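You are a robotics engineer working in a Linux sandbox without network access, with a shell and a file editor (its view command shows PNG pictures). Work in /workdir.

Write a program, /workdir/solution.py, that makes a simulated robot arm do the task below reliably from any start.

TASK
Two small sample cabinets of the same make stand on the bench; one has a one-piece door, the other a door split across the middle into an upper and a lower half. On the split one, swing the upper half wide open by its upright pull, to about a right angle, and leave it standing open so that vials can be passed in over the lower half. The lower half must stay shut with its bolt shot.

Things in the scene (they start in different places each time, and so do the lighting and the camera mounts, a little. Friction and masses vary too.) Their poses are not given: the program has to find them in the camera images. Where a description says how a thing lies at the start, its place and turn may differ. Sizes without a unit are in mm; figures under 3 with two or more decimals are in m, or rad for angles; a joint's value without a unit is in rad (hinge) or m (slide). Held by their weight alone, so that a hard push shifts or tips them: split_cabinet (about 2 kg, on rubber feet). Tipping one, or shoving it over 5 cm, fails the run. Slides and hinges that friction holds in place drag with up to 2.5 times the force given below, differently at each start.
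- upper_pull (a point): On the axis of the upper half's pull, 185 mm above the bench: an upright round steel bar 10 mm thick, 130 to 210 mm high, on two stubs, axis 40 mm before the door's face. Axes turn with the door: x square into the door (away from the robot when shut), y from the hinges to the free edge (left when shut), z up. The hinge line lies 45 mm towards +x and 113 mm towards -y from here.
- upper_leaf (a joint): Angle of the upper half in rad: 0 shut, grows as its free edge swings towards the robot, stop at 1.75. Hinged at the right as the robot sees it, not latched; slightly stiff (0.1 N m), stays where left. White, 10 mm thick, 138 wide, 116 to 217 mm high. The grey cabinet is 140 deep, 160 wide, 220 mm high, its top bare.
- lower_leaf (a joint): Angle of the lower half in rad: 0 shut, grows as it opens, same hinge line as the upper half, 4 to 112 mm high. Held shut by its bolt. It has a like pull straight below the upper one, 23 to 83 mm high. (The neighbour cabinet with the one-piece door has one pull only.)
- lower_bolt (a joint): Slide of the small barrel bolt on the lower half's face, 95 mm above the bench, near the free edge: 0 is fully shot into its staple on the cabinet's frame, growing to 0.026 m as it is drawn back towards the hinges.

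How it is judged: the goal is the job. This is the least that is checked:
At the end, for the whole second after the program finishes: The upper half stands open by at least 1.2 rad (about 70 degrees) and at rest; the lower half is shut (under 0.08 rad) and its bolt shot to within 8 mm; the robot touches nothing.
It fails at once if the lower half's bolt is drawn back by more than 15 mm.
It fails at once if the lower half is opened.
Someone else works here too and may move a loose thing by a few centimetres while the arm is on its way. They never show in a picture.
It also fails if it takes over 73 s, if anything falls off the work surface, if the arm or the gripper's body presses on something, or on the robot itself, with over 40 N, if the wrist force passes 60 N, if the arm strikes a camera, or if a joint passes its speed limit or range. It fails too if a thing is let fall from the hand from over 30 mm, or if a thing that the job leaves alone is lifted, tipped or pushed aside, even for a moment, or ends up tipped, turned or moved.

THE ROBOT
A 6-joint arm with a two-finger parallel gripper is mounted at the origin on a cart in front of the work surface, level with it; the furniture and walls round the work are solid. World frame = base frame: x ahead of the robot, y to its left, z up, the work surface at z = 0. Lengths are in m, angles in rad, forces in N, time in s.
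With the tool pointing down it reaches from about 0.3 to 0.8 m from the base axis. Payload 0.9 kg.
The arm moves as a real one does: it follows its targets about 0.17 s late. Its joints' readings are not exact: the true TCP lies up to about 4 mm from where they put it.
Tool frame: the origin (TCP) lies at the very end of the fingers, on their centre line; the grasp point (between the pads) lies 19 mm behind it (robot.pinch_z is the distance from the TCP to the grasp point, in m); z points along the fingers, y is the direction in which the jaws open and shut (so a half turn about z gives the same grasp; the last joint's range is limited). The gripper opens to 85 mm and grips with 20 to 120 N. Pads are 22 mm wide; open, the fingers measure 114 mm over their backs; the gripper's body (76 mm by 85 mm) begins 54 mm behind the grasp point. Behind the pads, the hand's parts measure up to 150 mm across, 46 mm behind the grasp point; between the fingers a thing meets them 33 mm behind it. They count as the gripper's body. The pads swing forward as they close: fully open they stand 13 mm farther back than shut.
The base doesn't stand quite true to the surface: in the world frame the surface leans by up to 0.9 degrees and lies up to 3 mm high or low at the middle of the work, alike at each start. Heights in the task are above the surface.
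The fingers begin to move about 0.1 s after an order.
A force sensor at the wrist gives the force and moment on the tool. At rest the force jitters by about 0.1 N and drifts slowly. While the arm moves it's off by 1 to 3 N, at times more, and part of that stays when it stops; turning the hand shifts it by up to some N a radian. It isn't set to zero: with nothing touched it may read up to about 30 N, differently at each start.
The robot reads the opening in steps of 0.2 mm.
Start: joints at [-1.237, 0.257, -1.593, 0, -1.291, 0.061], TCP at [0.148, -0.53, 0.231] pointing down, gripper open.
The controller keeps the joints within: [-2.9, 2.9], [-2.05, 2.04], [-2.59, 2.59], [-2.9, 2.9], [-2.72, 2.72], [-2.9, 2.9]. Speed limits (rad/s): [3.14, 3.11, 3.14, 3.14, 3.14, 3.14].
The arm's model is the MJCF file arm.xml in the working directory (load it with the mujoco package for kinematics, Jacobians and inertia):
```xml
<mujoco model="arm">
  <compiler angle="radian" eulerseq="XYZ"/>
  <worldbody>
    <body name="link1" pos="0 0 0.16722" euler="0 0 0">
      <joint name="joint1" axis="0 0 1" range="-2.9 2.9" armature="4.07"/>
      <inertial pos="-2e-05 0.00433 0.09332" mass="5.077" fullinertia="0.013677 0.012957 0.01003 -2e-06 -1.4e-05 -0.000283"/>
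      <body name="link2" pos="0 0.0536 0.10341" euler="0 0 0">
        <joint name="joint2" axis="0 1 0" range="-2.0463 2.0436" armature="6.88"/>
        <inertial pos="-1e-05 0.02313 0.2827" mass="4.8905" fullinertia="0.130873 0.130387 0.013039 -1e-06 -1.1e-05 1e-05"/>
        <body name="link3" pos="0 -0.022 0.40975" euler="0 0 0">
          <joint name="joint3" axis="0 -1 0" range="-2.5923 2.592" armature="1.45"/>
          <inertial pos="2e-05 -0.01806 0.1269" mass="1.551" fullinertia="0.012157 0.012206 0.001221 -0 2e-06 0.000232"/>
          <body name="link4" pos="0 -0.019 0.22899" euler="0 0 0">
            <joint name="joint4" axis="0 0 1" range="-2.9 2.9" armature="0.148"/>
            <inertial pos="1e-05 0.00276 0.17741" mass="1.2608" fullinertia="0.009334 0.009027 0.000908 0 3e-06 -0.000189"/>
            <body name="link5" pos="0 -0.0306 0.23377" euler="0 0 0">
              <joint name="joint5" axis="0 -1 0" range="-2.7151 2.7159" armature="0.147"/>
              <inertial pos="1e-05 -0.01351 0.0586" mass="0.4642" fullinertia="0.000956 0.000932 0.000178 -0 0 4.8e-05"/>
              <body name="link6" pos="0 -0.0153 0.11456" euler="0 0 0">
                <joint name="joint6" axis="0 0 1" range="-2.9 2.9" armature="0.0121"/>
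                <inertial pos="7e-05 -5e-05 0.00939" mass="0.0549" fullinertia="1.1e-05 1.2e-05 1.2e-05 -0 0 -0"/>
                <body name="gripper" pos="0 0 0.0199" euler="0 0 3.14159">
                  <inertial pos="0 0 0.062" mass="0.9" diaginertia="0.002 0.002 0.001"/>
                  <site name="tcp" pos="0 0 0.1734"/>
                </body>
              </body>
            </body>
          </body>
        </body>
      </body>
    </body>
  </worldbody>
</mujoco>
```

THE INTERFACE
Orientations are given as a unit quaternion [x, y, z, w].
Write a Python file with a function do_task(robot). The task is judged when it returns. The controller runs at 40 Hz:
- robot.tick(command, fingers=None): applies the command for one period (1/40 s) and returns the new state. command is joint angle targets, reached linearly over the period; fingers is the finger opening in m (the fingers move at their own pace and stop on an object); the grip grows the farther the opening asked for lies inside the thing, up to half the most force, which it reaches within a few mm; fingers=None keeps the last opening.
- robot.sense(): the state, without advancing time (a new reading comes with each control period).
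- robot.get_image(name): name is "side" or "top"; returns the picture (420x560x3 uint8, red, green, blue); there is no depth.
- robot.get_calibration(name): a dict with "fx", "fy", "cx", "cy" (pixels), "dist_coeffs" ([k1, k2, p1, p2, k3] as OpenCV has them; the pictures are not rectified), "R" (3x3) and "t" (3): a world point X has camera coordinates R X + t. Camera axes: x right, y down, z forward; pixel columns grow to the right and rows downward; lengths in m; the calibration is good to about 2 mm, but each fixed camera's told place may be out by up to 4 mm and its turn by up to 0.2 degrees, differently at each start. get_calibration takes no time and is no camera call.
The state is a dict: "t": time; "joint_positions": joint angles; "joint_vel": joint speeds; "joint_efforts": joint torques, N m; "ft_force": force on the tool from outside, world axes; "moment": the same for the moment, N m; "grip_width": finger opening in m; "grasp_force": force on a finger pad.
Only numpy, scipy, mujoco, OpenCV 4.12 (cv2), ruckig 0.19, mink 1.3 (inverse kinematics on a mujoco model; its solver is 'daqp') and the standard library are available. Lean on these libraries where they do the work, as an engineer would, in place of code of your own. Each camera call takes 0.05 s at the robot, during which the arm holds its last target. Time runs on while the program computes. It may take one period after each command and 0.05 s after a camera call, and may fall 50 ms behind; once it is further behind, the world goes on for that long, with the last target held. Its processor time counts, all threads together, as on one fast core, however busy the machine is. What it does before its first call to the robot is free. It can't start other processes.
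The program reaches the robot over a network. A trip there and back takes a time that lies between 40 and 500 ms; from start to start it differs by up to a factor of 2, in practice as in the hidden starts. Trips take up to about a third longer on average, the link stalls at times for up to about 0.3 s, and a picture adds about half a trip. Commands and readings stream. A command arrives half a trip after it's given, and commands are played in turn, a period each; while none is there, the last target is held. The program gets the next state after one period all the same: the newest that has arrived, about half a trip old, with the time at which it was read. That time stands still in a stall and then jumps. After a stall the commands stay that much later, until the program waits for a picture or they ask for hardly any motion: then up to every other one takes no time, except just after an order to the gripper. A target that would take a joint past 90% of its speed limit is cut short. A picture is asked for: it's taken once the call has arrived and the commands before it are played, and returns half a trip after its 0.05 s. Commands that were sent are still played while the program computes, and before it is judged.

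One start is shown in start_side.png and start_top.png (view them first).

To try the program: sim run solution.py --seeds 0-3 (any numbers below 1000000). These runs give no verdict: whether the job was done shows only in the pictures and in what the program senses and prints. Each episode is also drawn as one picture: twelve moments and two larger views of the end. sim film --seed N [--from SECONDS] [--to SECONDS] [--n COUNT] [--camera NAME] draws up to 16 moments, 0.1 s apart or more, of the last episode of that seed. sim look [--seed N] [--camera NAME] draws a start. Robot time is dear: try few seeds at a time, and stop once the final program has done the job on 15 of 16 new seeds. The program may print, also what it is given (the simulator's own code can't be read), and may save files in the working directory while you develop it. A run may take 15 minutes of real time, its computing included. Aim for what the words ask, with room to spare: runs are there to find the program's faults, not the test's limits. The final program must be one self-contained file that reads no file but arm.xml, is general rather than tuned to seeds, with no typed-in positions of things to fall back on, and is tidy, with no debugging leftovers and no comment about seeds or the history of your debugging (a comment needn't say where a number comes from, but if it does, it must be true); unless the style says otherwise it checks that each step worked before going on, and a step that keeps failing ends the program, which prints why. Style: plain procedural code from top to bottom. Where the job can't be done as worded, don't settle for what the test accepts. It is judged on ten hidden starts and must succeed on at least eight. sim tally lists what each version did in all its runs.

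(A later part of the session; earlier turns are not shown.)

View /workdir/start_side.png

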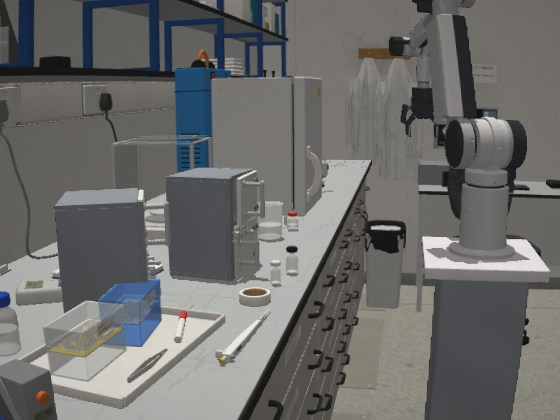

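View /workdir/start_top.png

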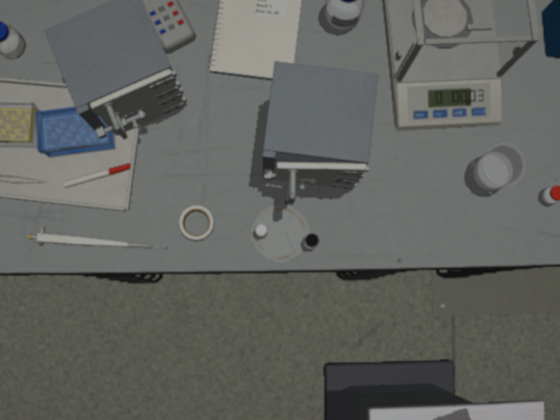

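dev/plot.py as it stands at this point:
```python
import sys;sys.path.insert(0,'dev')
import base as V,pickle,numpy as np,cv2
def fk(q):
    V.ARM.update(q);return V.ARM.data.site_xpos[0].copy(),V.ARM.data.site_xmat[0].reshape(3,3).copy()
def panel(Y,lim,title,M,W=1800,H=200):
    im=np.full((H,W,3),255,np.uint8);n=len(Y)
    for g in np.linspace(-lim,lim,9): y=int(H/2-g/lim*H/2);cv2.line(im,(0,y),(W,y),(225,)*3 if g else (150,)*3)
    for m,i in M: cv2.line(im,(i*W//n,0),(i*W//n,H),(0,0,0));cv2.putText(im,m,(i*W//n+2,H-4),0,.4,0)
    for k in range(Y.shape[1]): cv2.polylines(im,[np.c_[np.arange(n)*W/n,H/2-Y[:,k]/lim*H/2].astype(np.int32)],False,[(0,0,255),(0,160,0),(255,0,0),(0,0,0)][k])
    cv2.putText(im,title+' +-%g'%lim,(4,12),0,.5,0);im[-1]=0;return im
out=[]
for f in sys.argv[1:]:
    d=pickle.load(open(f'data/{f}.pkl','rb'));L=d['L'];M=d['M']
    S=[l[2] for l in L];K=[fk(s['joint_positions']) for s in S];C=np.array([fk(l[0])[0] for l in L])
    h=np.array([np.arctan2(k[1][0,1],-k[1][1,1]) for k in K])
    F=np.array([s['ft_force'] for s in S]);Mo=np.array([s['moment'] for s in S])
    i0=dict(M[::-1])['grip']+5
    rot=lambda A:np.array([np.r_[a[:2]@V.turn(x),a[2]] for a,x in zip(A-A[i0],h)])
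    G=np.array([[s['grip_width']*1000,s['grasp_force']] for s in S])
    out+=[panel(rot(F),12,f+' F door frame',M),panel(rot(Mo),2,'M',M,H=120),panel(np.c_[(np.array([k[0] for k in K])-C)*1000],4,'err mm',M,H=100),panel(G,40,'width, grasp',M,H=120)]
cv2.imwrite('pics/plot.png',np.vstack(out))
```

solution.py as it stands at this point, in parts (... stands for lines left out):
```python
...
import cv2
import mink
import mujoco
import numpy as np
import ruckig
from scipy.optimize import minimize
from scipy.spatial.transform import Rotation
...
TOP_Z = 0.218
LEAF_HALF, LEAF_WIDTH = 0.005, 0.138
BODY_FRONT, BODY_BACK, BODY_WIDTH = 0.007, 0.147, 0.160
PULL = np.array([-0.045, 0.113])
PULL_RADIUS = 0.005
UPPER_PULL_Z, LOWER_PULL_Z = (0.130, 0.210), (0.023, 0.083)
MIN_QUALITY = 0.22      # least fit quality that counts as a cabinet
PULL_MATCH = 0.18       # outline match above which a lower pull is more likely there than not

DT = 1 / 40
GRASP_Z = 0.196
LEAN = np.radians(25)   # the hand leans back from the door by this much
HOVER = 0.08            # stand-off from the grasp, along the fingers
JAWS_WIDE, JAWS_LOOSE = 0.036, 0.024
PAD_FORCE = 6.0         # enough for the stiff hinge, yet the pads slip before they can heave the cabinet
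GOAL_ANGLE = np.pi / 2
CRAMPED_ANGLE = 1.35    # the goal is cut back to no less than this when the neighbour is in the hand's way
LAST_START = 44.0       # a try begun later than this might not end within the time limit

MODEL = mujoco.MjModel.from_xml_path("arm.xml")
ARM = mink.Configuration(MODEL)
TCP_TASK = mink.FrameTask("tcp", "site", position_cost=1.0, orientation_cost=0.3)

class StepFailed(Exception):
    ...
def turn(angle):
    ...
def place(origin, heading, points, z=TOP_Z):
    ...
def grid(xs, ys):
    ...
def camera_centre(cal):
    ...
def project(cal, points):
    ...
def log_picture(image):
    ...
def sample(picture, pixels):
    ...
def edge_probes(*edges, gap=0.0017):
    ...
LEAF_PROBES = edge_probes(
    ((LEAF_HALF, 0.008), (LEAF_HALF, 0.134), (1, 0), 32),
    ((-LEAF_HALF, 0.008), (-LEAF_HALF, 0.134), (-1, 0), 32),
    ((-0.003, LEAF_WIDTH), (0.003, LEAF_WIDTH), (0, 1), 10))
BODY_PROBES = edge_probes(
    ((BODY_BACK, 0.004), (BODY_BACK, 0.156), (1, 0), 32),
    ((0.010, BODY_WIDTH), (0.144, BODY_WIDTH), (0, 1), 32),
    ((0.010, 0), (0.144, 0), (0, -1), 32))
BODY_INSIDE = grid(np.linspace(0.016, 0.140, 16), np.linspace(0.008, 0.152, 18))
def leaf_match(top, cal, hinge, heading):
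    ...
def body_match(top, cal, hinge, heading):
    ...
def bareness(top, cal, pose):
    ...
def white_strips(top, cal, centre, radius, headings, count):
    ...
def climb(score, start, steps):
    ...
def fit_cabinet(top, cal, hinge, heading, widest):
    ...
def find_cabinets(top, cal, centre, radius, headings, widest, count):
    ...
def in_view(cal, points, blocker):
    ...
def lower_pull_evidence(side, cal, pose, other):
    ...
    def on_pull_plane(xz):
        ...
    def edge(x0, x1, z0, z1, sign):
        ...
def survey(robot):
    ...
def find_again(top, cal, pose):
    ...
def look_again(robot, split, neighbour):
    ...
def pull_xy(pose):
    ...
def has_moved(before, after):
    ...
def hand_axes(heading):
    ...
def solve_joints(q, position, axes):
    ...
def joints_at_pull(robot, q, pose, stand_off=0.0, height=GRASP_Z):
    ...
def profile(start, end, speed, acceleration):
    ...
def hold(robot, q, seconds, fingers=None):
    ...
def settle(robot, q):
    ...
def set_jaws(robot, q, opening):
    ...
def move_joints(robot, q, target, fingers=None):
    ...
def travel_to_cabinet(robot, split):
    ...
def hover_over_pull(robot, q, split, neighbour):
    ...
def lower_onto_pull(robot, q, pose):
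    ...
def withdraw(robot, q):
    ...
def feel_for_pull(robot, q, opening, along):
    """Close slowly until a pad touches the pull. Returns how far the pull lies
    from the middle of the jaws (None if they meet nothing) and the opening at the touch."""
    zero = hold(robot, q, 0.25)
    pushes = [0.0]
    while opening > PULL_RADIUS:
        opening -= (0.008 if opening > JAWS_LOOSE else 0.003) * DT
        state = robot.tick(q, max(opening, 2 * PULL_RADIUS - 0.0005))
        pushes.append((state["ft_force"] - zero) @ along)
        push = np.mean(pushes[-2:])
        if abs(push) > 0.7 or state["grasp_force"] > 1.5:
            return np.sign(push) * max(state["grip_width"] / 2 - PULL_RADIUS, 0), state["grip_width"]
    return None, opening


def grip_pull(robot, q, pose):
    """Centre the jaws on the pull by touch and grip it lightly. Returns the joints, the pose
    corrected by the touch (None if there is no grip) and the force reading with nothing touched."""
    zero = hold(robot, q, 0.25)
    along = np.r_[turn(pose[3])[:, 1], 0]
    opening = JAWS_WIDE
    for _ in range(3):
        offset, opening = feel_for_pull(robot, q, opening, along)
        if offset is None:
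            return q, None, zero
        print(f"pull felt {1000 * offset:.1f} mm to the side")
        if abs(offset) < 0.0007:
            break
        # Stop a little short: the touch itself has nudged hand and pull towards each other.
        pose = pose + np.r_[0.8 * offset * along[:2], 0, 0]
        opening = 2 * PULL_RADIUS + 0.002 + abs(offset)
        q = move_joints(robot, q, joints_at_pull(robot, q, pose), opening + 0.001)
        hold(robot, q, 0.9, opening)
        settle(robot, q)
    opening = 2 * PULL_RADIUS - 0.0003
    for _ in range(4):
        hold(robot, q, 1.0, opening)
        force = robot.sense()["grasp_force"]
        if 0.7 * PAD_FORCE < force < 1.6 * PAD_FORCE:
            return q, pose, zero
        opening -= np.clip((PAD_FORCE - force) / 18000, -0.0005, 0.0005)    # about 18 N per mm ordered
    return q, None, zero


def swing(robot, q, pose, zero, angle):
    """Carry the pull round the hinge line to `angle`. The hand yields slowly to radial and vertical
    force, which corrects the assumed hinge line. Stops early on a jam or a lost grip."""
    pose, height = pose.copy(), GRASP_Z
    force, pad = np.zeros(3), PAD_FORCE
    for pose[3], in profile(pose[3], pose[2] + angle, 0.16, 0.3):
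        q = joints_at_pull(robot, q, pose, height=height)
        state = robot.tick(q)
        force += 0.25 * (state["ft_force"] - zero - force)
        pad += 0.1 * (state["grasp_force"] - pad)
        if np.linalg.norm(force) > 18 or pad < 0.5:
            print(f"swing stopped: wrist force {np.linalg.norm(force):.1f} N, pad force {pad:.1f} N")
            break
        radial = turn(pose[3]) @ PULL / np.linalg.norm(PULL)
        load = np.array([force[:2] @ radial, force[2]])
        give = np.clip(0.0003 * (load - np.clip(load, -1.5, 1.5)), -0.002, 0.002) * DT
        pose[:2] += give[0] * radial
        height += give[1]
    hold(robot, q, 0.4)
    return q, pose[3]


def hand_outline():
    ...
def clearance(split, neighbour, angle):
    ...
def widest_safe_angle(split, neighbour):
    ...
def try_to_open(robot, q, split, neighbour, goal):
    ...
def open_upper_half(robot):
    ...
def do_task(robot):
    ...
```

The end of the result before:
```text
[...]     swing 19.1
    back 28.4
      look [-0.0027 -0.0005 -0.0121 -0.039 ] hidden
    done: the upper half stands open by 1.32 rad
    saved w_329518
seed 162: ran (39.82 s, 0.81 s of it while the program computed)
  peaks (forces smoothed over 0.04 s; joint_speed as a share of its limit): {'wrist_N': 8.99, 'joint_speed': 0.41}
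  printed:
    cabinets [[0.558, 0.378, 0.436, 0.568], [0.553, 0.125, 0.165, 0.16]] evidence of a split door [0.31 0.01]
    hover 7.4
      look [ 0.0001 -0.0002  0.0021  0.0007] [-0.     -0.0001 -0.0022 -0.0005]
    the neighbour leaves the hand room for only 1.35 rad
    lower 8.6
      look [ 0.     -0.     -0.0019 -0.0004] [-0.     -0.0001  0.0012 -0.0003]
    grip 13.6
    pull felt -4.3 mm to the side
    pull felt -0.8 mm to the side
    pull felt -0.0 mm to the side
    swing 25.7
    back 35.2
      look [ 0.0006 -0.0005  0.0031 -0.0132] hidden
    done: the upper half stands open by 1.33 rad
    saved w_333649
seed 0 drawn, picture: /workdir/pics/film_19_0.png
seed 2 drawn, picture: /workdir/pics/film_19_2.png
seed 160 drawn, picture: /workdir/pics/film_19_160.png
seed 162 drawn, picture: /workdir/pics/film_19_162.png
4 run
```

```bash
cd /workdir; sed -i "s/,panel(rot(Mo),2,'M',M,H=120)//; s/panel(G,40/panel(G,20/" dev/plot.py; python dev/plot.py w_337963 w_341573 w_329518 w_333649
```

View /workdir/pics/plot.png

View /workdir/pics/film_19_160.png

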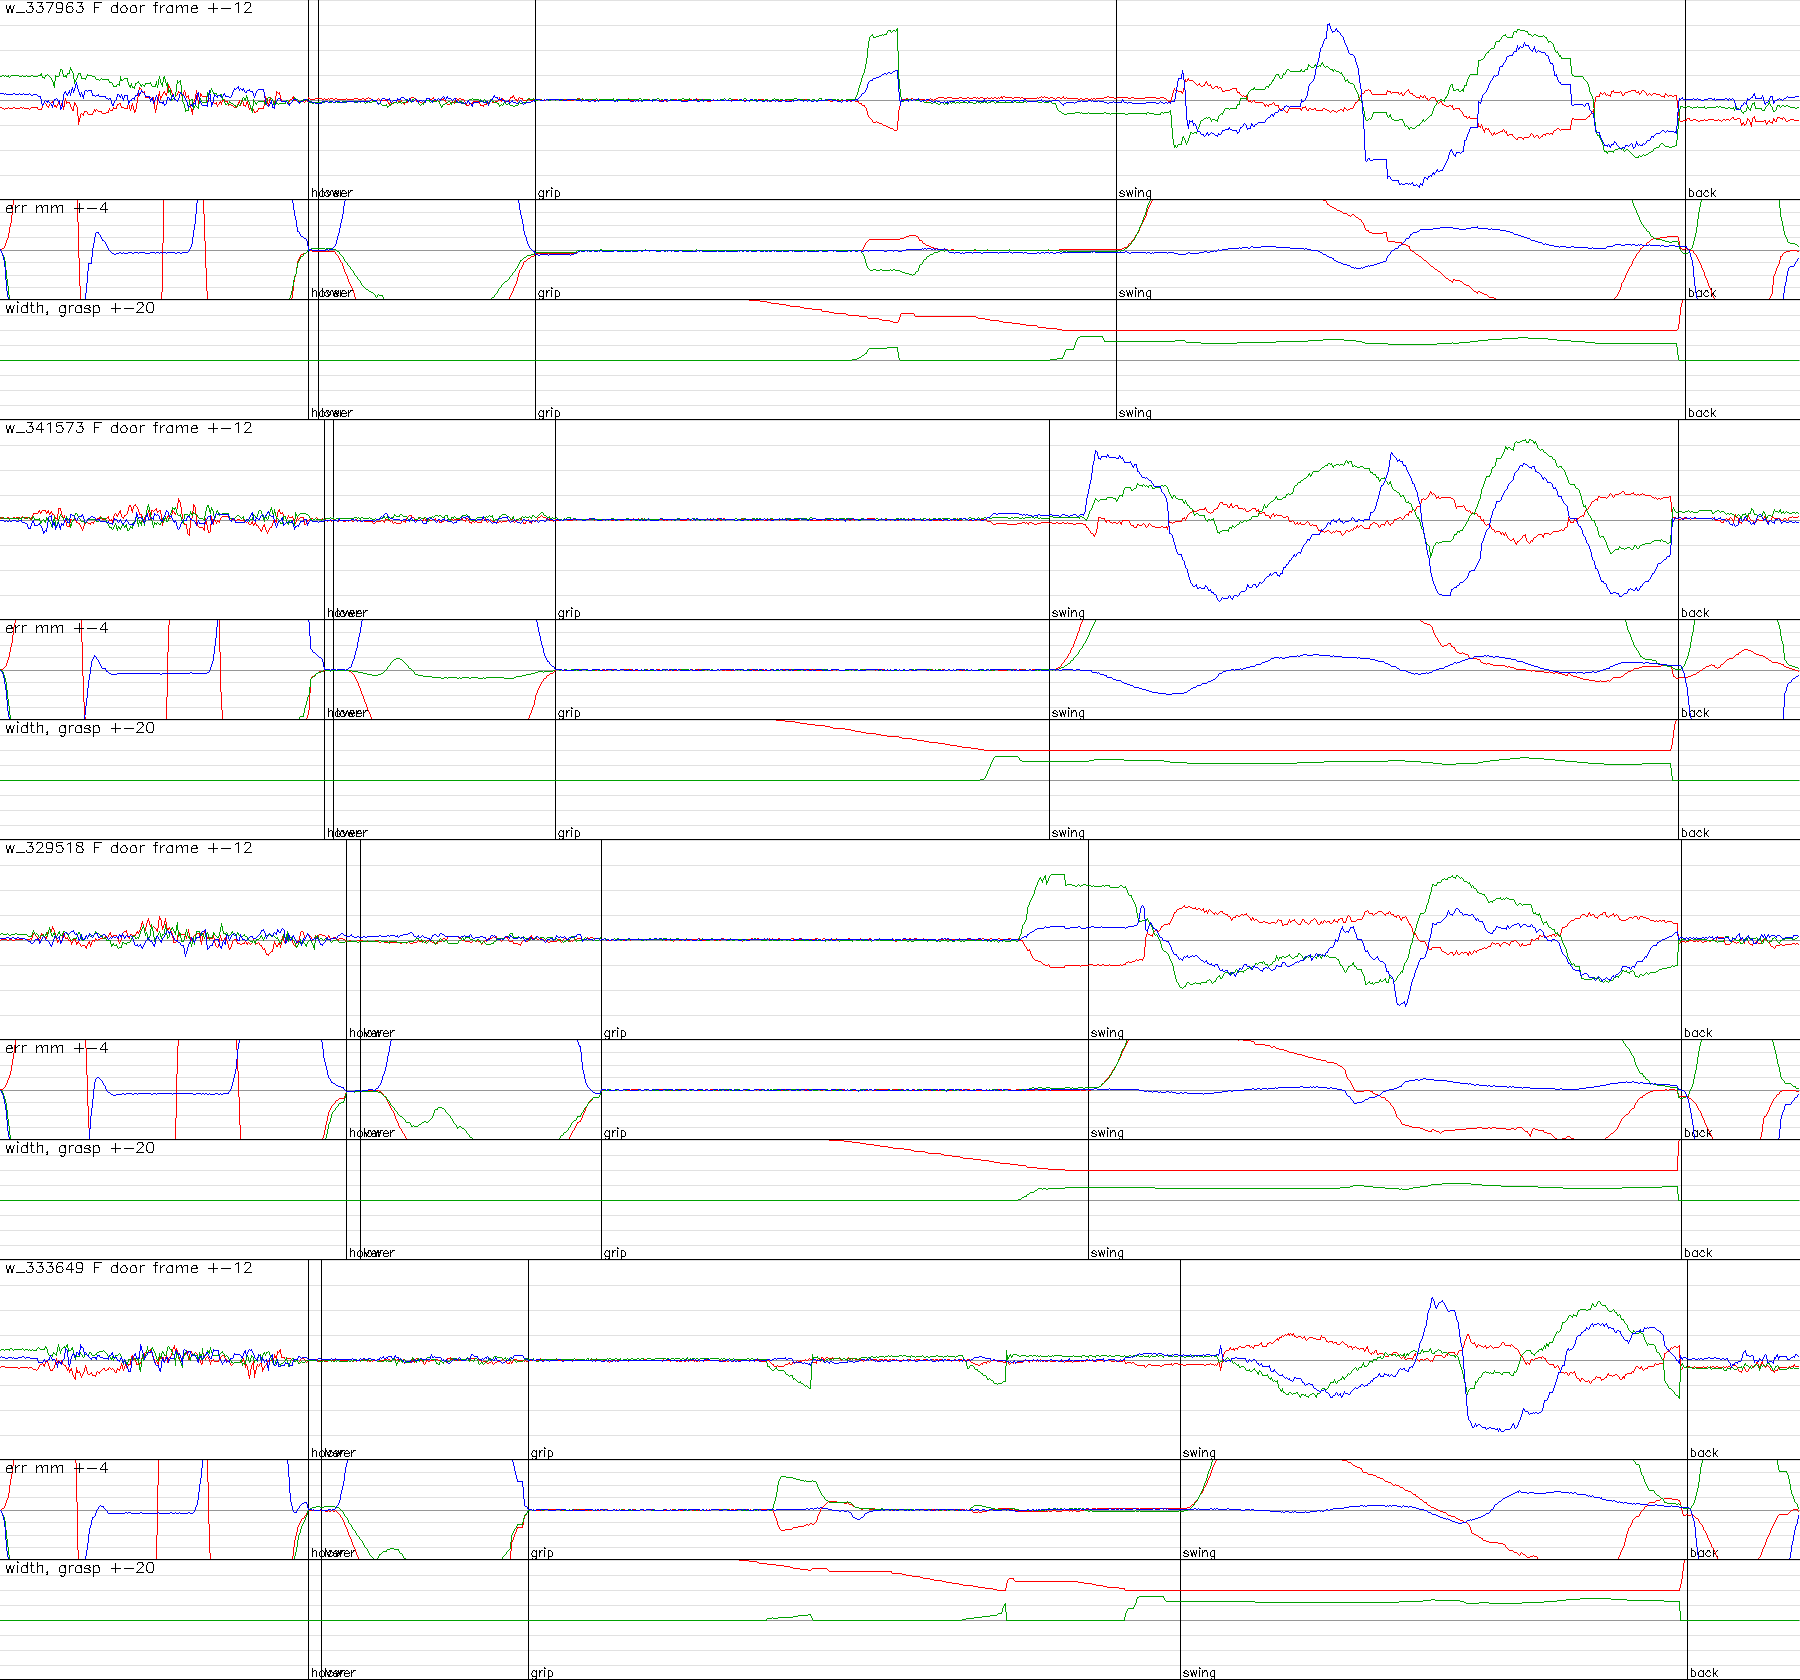

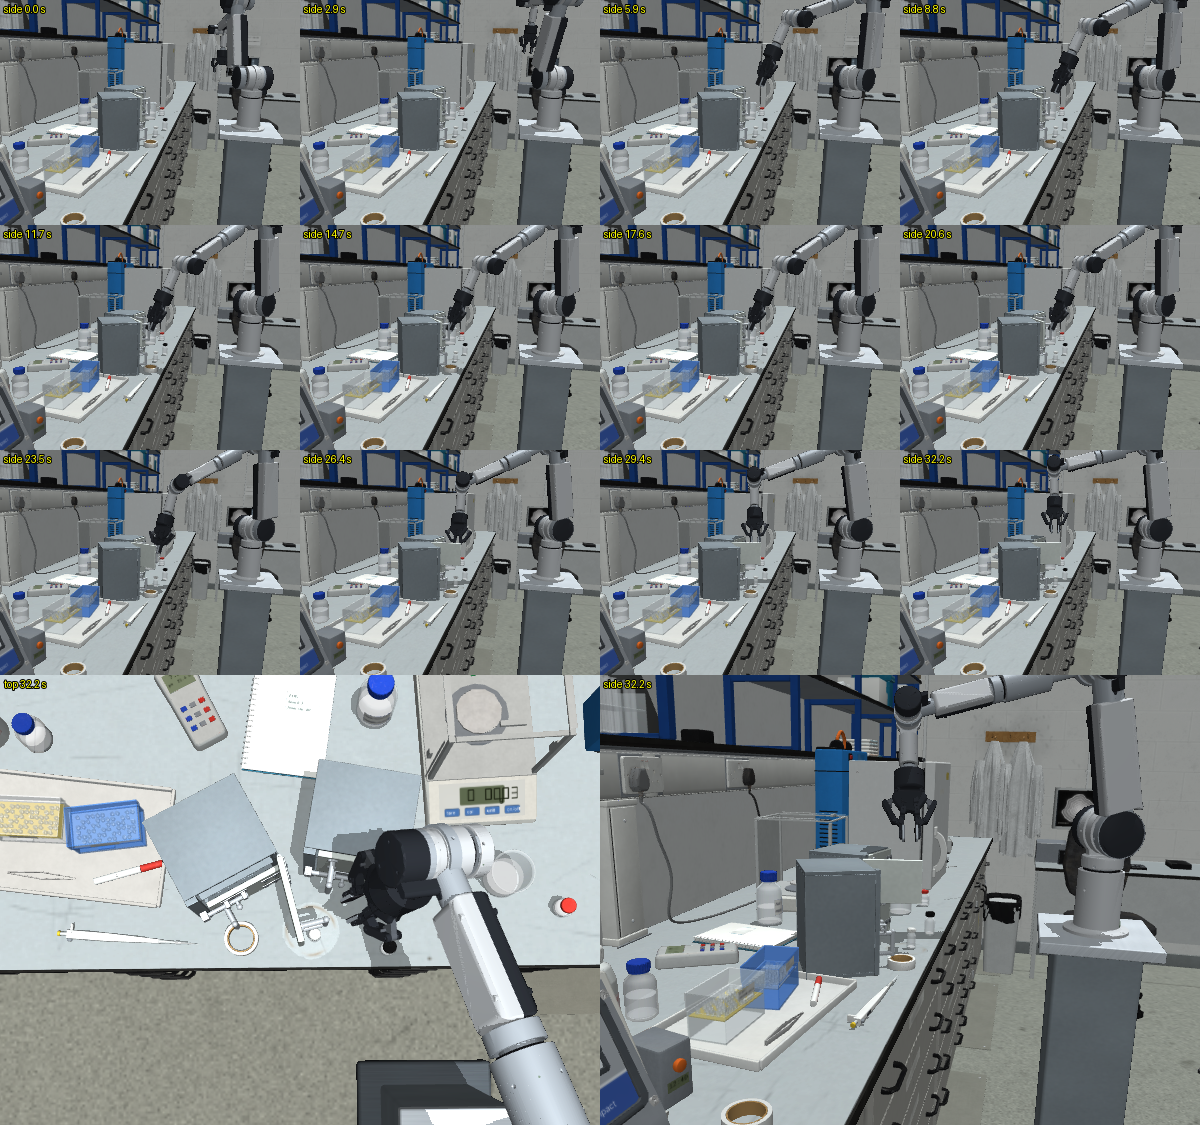

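```bash
cd /workdir; python - <<'E'
s=open('solution.py').read()
s=s.replace("PAD_FORCE = 6.0 ","PAD_FORCE = 4.0 ")
s=s.replace("JAWS_WIDE, JAWS_LOOSE = 0.036, 0.024","JAWS_WIDE, JAWS_LOOSE = 0.036, 0.020")
s=s.replace("(0.008 if opening > JAWS_LOOSE else 0.003)","(0.008 if opening > 0.022 else 0.003)")
s=s.replace("abs(offset) < 0.0007","abs(offset) < 0.0004")
s=s.replace("np.clip(0.0003 * (load - np.clip(load, -1.5, 1.5)), -0.002, 0.002) * DT","YIELD_RATE * np.clip(load - np.clip(load, -1.0, 1.0), -8, 8) * DT")
s=s.replace("GOAL_ANGLE = np.pi / 2\n","YIELD_RATE = np.array([1.3e-4, 0.5e-4])    # m/s per N, radial and vertical; low because of the link's delay\nGOAL_ANGLE = np.pi / 2\n")
s=s.replace("opening = 2 * PULL_RADIUS - 0.0003","opening = 2 * PULL_RADIUS - 0.0002").replace("max(opening, 2 * PULL_RADIUS - 0.0005)","max(opening, 2 * PULL_RADIUS - 0.0002)")
s=s.replace("0.7 * PAD_FORCE < force < 1.6 * PAD_FORCE","0.8 * PAD_FORCE < force < 1.5 * PAD_FORCE").replace("pose[2] + angle, 0.16, 0.3","pose[2] + angle, 0.14, 0.3")
open('solution.py','w').write(s)
E
cat solution.py dev/rec.py dev/wrap.py > dev/exp2.py; sim run dev/exp2.py --seeds 2,20,21,22 | tee out.txt; python dev/plot.py $(grep -o 'w_[0-9]*' out.txt)
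```

View /workdir/pics/plot.png

```text
seed 2: ran (35.74 s, 0.52 s of it while the program computed)
  peaks (forces smoothed over 0.04 s; joint_speed as a share of its limit): {'wrist_N': 8.26, 'joint_speed': 0.41}
  printed:
    cabinets [[0.517, 0.143, -0.069, 0.091], [0.562, 0.347, -0.185, -0.191]] evidence of a split door [ 0.55 -0.16]
    hover 6.4
      look [0.     0.0001 0.0002 0.    ] [-0.      0.     -0.0032 -0.0002]
    lower 7.2
      look [ 0.      0.     -0.0002 -0.    ] [-0.0001 -0.     -0.0006 -0.0006]
    grip 11.5
    pull felt 0.0 mm to the side
    swing 20.2
    back 31.9
      look [ 0.0008 -0.0008  0.0063 -0.0014] [-0.0001  0.      0.0002 -0.0004]
    done: the upper half stands open by 1.56 rad
    saved w_341573
seed 20: ran (39.38 s, 0.72 s of it while the program computed)
  peaks (forces smoothed over 0.04 s; joint_speed as a share of its limit): {'wrist_N': 8.0, 'joint_speed': 0.41}
  printed:
    cabinets [[0.5, 0.274, -0.214, -0.113], [0.429, 0.071, -0.022, -0.029]] evidence of a split door [ 0.38 -0.13]
    hover 7.0
      look [-0.      0.      0.0005 -0.0001] [ 0.      0.      0.0005 -0.    ]
    the neighbour leaves the hand room for only 1.35 rad
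    lower 8.0
      look [ 0.  0. -0. -0.] [ 0.  0. -0. -0.]
    grip 12.3
    pull felt 5.5 mm to the side
    pull felt 1.1 mm to the side
    pull felt 0.2 mm to the side
    swing 24.0
    back 34.7
    stopped: lost sight of the split cabinet
    saved w_314677
seed 21: ran (35.01 s, 0.44 s of it while the program computed)
  peaks (forces smoothed over 0.04 s; joint_speed as a share of its limit): {'wrist_N': 9.84, 'joint_speed': 0.41}
  printed:
    cabinets [[0.591, 0.511, -0.36, -0.364], [0.511, 0.237, 0.205, 0.378]] evidence of a split door [-0.02  0.74]
    hover 6.2
      look [ 0.     -0.      0.0004  0.    ] [-0.     -0.0001  0.0013 -0.0002]
    lower 6.9
      look [ 0.     -0.      0.      0.0001] [ 0.      0.0001 -0.0001 -0.0007]
    grip 11.3
    pull felt -0.2 mm to the side
    swing 19.8
    back 31.4
      look [ 0.0041 -0.001   0.0214 -0.0408] [ 0.0001  0.0001 -0.001   0.0008]
    done: the upper half stands open by 1.51 rad
    saved w_305328
seed 22: ran (40.47 s, 0.54 s of it while the program computed)
  peaks (forces smoothed over 0.04 s; joint_speed as a share of its limit): {'wrist_N': 8.49, 'joint_speed': 0.41}
  printed:
    cabinets [[0.561, 0.348, -0.068, 0.063], [0.557, 0.116, 0.133, 0.138]] evidence of a split door [ 0.56 -0.28]
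    hover 6.7
      look [-0.      0.     -0.0003 -0.0003] [-0.     -0.      0.0003 -0.0005]
    lower 7.4
      look [ 0.0001 -0.      0.0006  0.0002] [ 0.     -0.0001  0.0006  0.0004]
    grip 11.8
    pull felt 2.3 mm to the side
    pull felt 0.7 mm to the side
    pull felt -0.0 mm to the side
    swing 24.6
    back 36.5
      look [ 0.0002 -0.0006 -0.0001 -0.0074] [ 0.0001 -0.     -0.0003  0.0004]
    done: the upper half stands open by 1.56 rad
    saved w_323161
seed 2 drawn, picture: /workdir/pics/film_23_2.png
seed 20 drawn, picture: /workdir/pics/film_23_20.png
seed 21 drawn, picture: /workdir/pics/film_23_21.png
seed 22 drawn, picture: /workdir/pics/film_23_22.png
4 run
```

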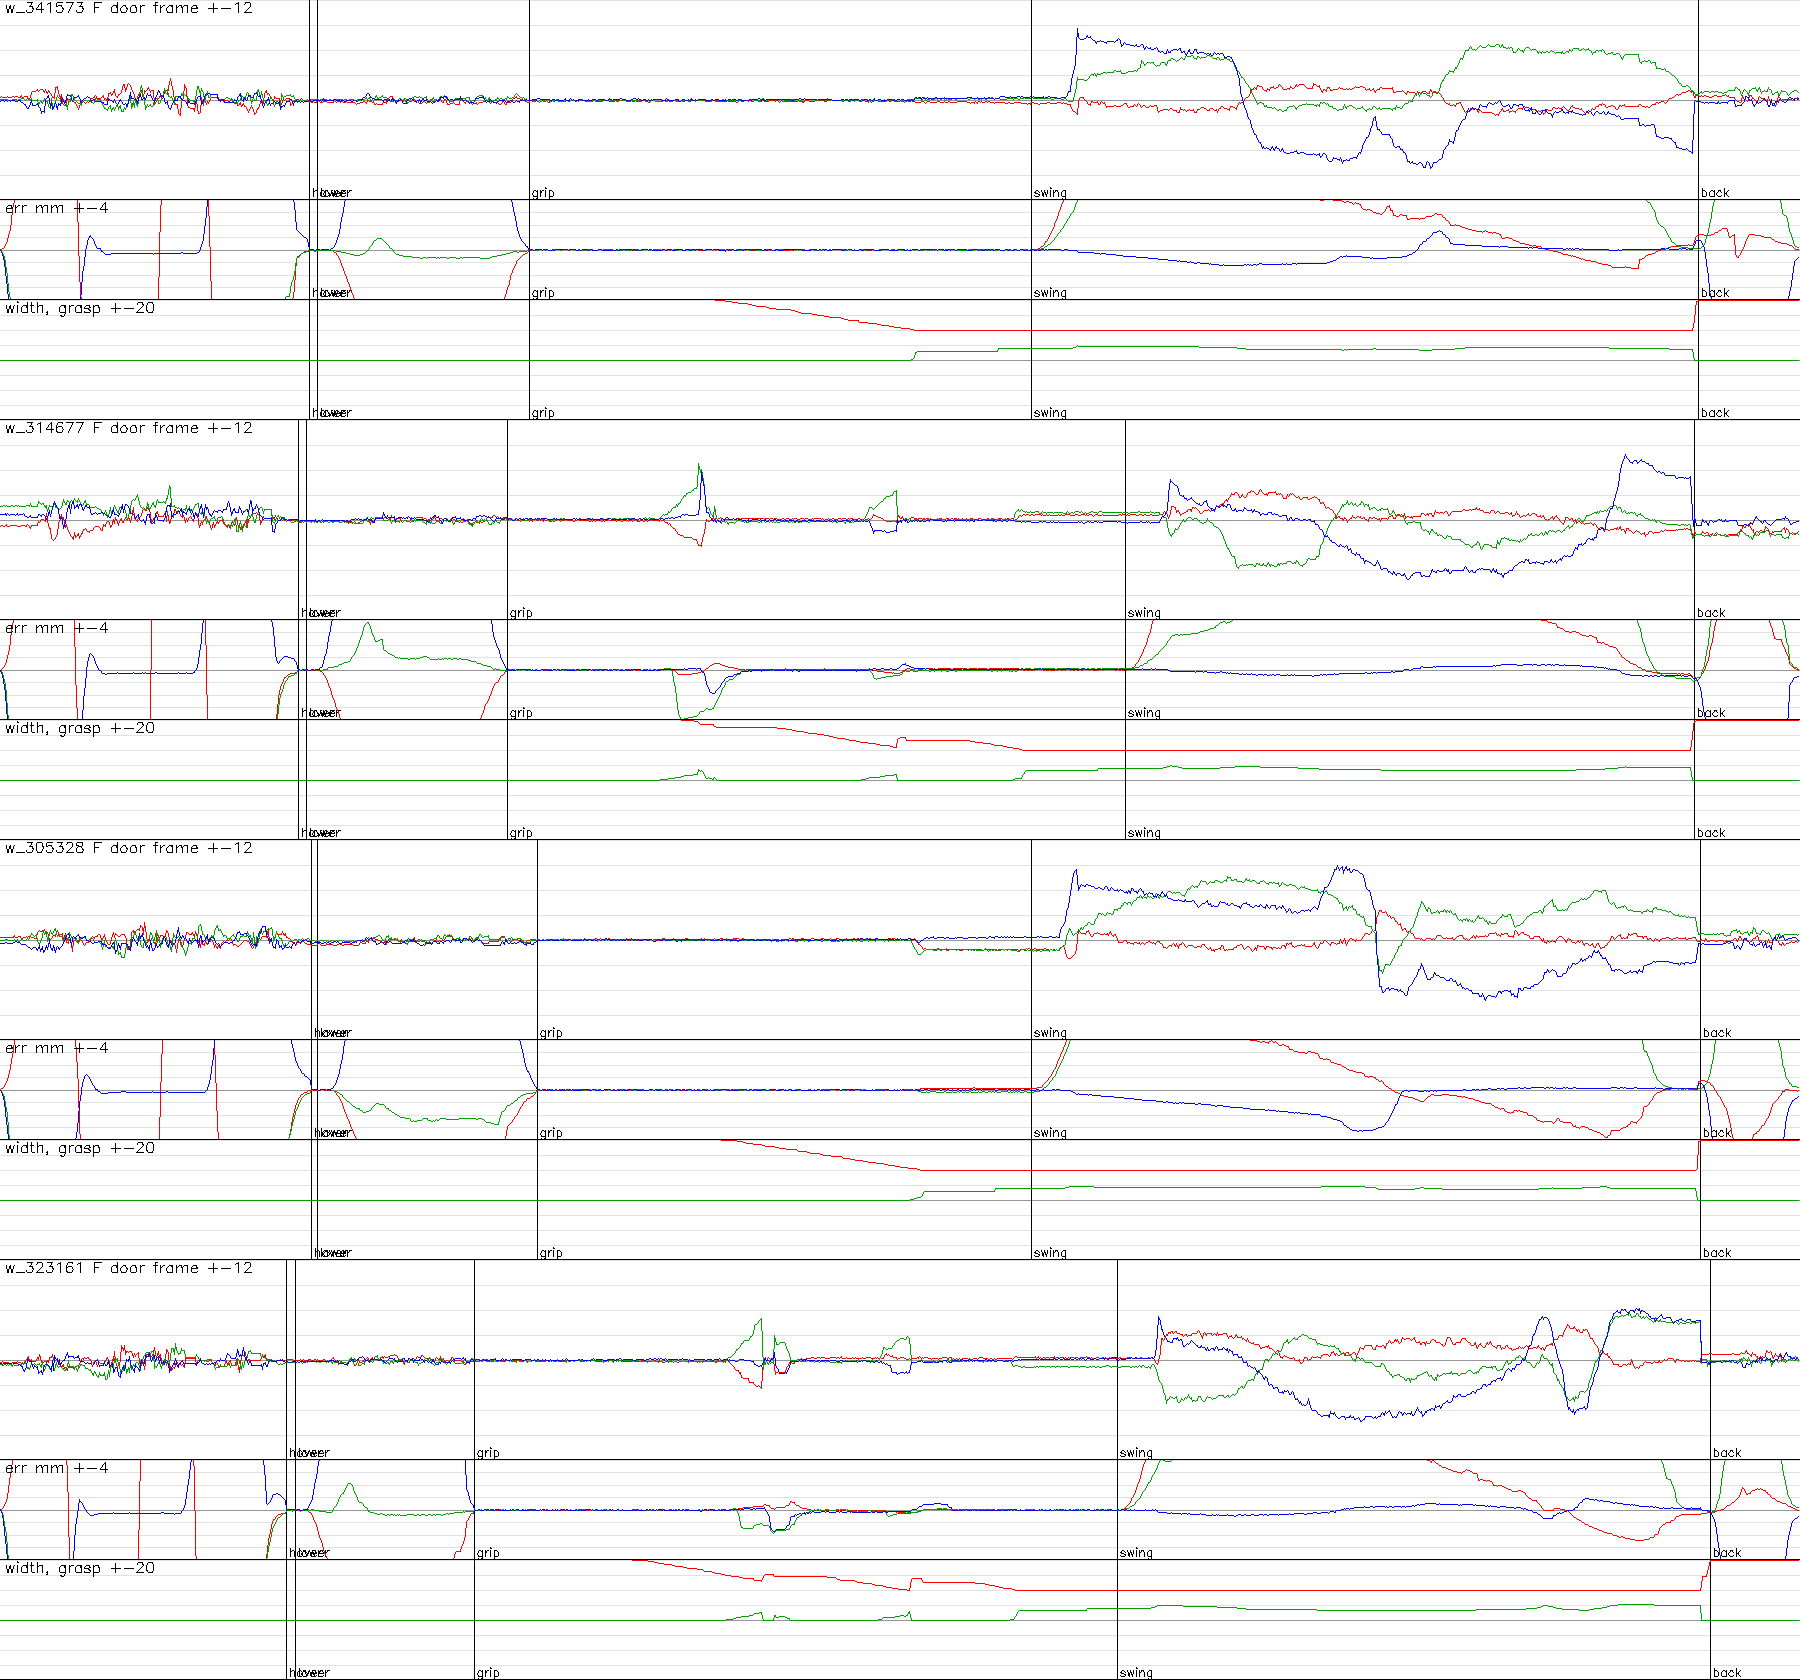

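View /workdir/pics/film_23_20.png

```bash
cd /workdir; cat > dev/t5.py <<'E'
import sys;sys.path.insert(0,'.')
import solution as V,pickle,numpy as np,cv2,glob
rows=[]
for f in sorted(glob.glob('data/w_*')):
    d=pickle.load(open(f,'rb'));I=[i[2] for i in d['I'] if i[0]=='top'];cal=d['cal']['top']
    rows.append(np.hstack([I[k][:330,60:520,::-1] for k in(1,2,-1)]))
cv2.imwrite('pics/looks.png',np.vstack(rows[:6]))
d=pickle.load(open('data/w_314677.pkl','rb'));top=V.log_picture(d['I'][-1][2]);cal=d['cal']['top']
pose=np.array([0.5, 0.274, -0.214, 1.136]);mid=V.place(pose,pose[3],[0,.069])
for h,a in V.white_strips(top,cal,mid,.17,pose[3]+np.arange(-.48,.5,.04),4):
    p,q=V.fit_cabinet(top,cal,h,a,1.85);print(h,a,p,q,V.leaf_match(top,cal,p,p[3]),V.body_match(top,cal,p,p[2]),V.bareness(top,cal,p))
E
python dev/t5.py
```

View /workdir/pics/looks.png

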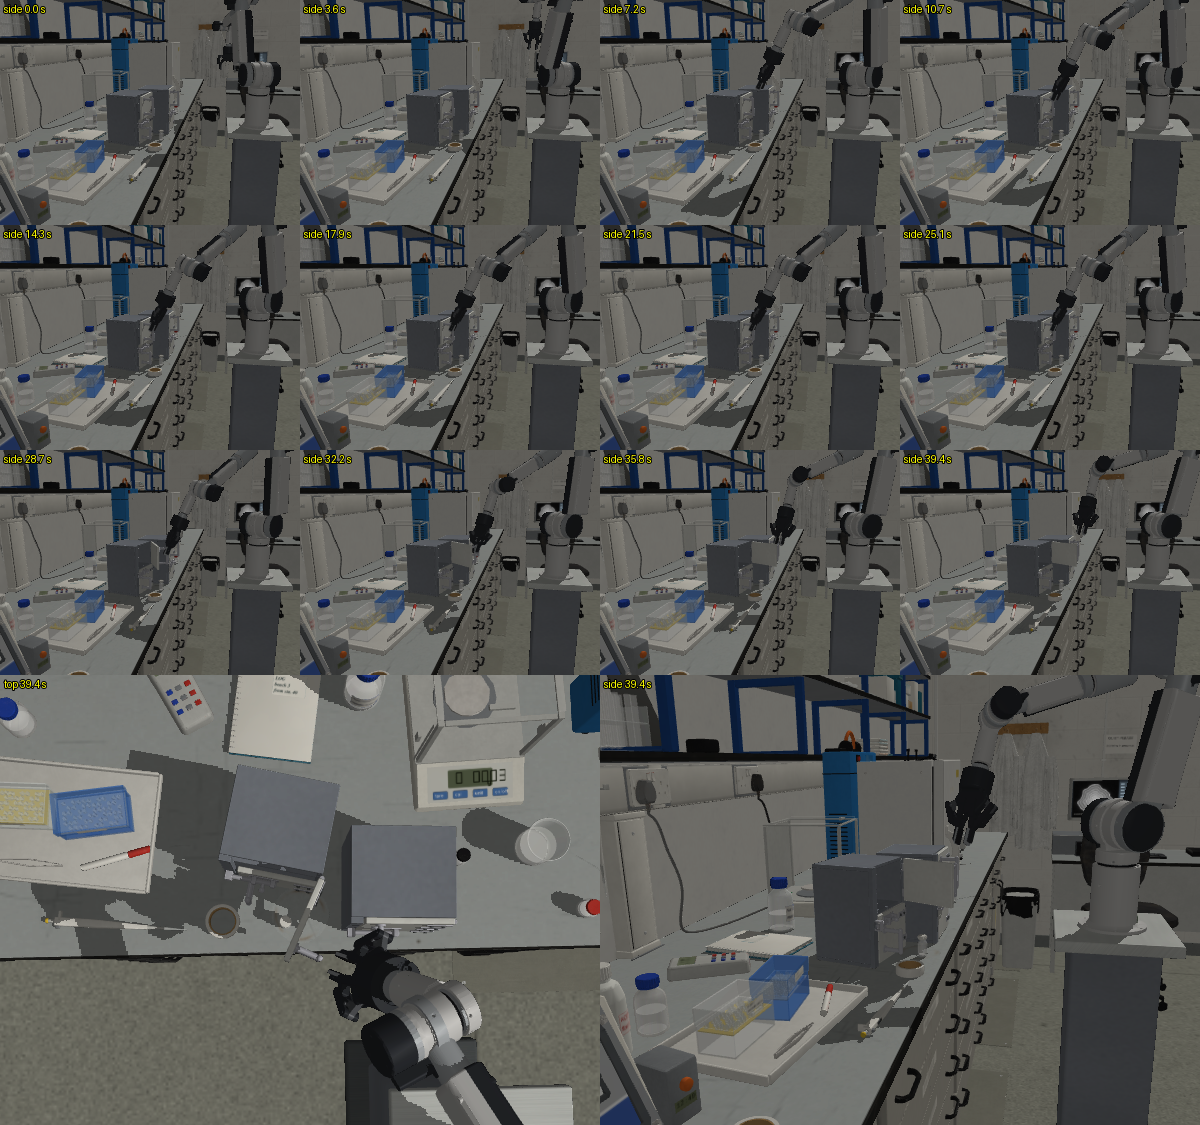

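```text
[0.5013312  0.27684136] 1.2959999999999996 [ 0.5091549   0.27286156 -0.22660715  1.27801634] 0.149392096714841 0.29995736 0.53298455 0.9666666666666667
```

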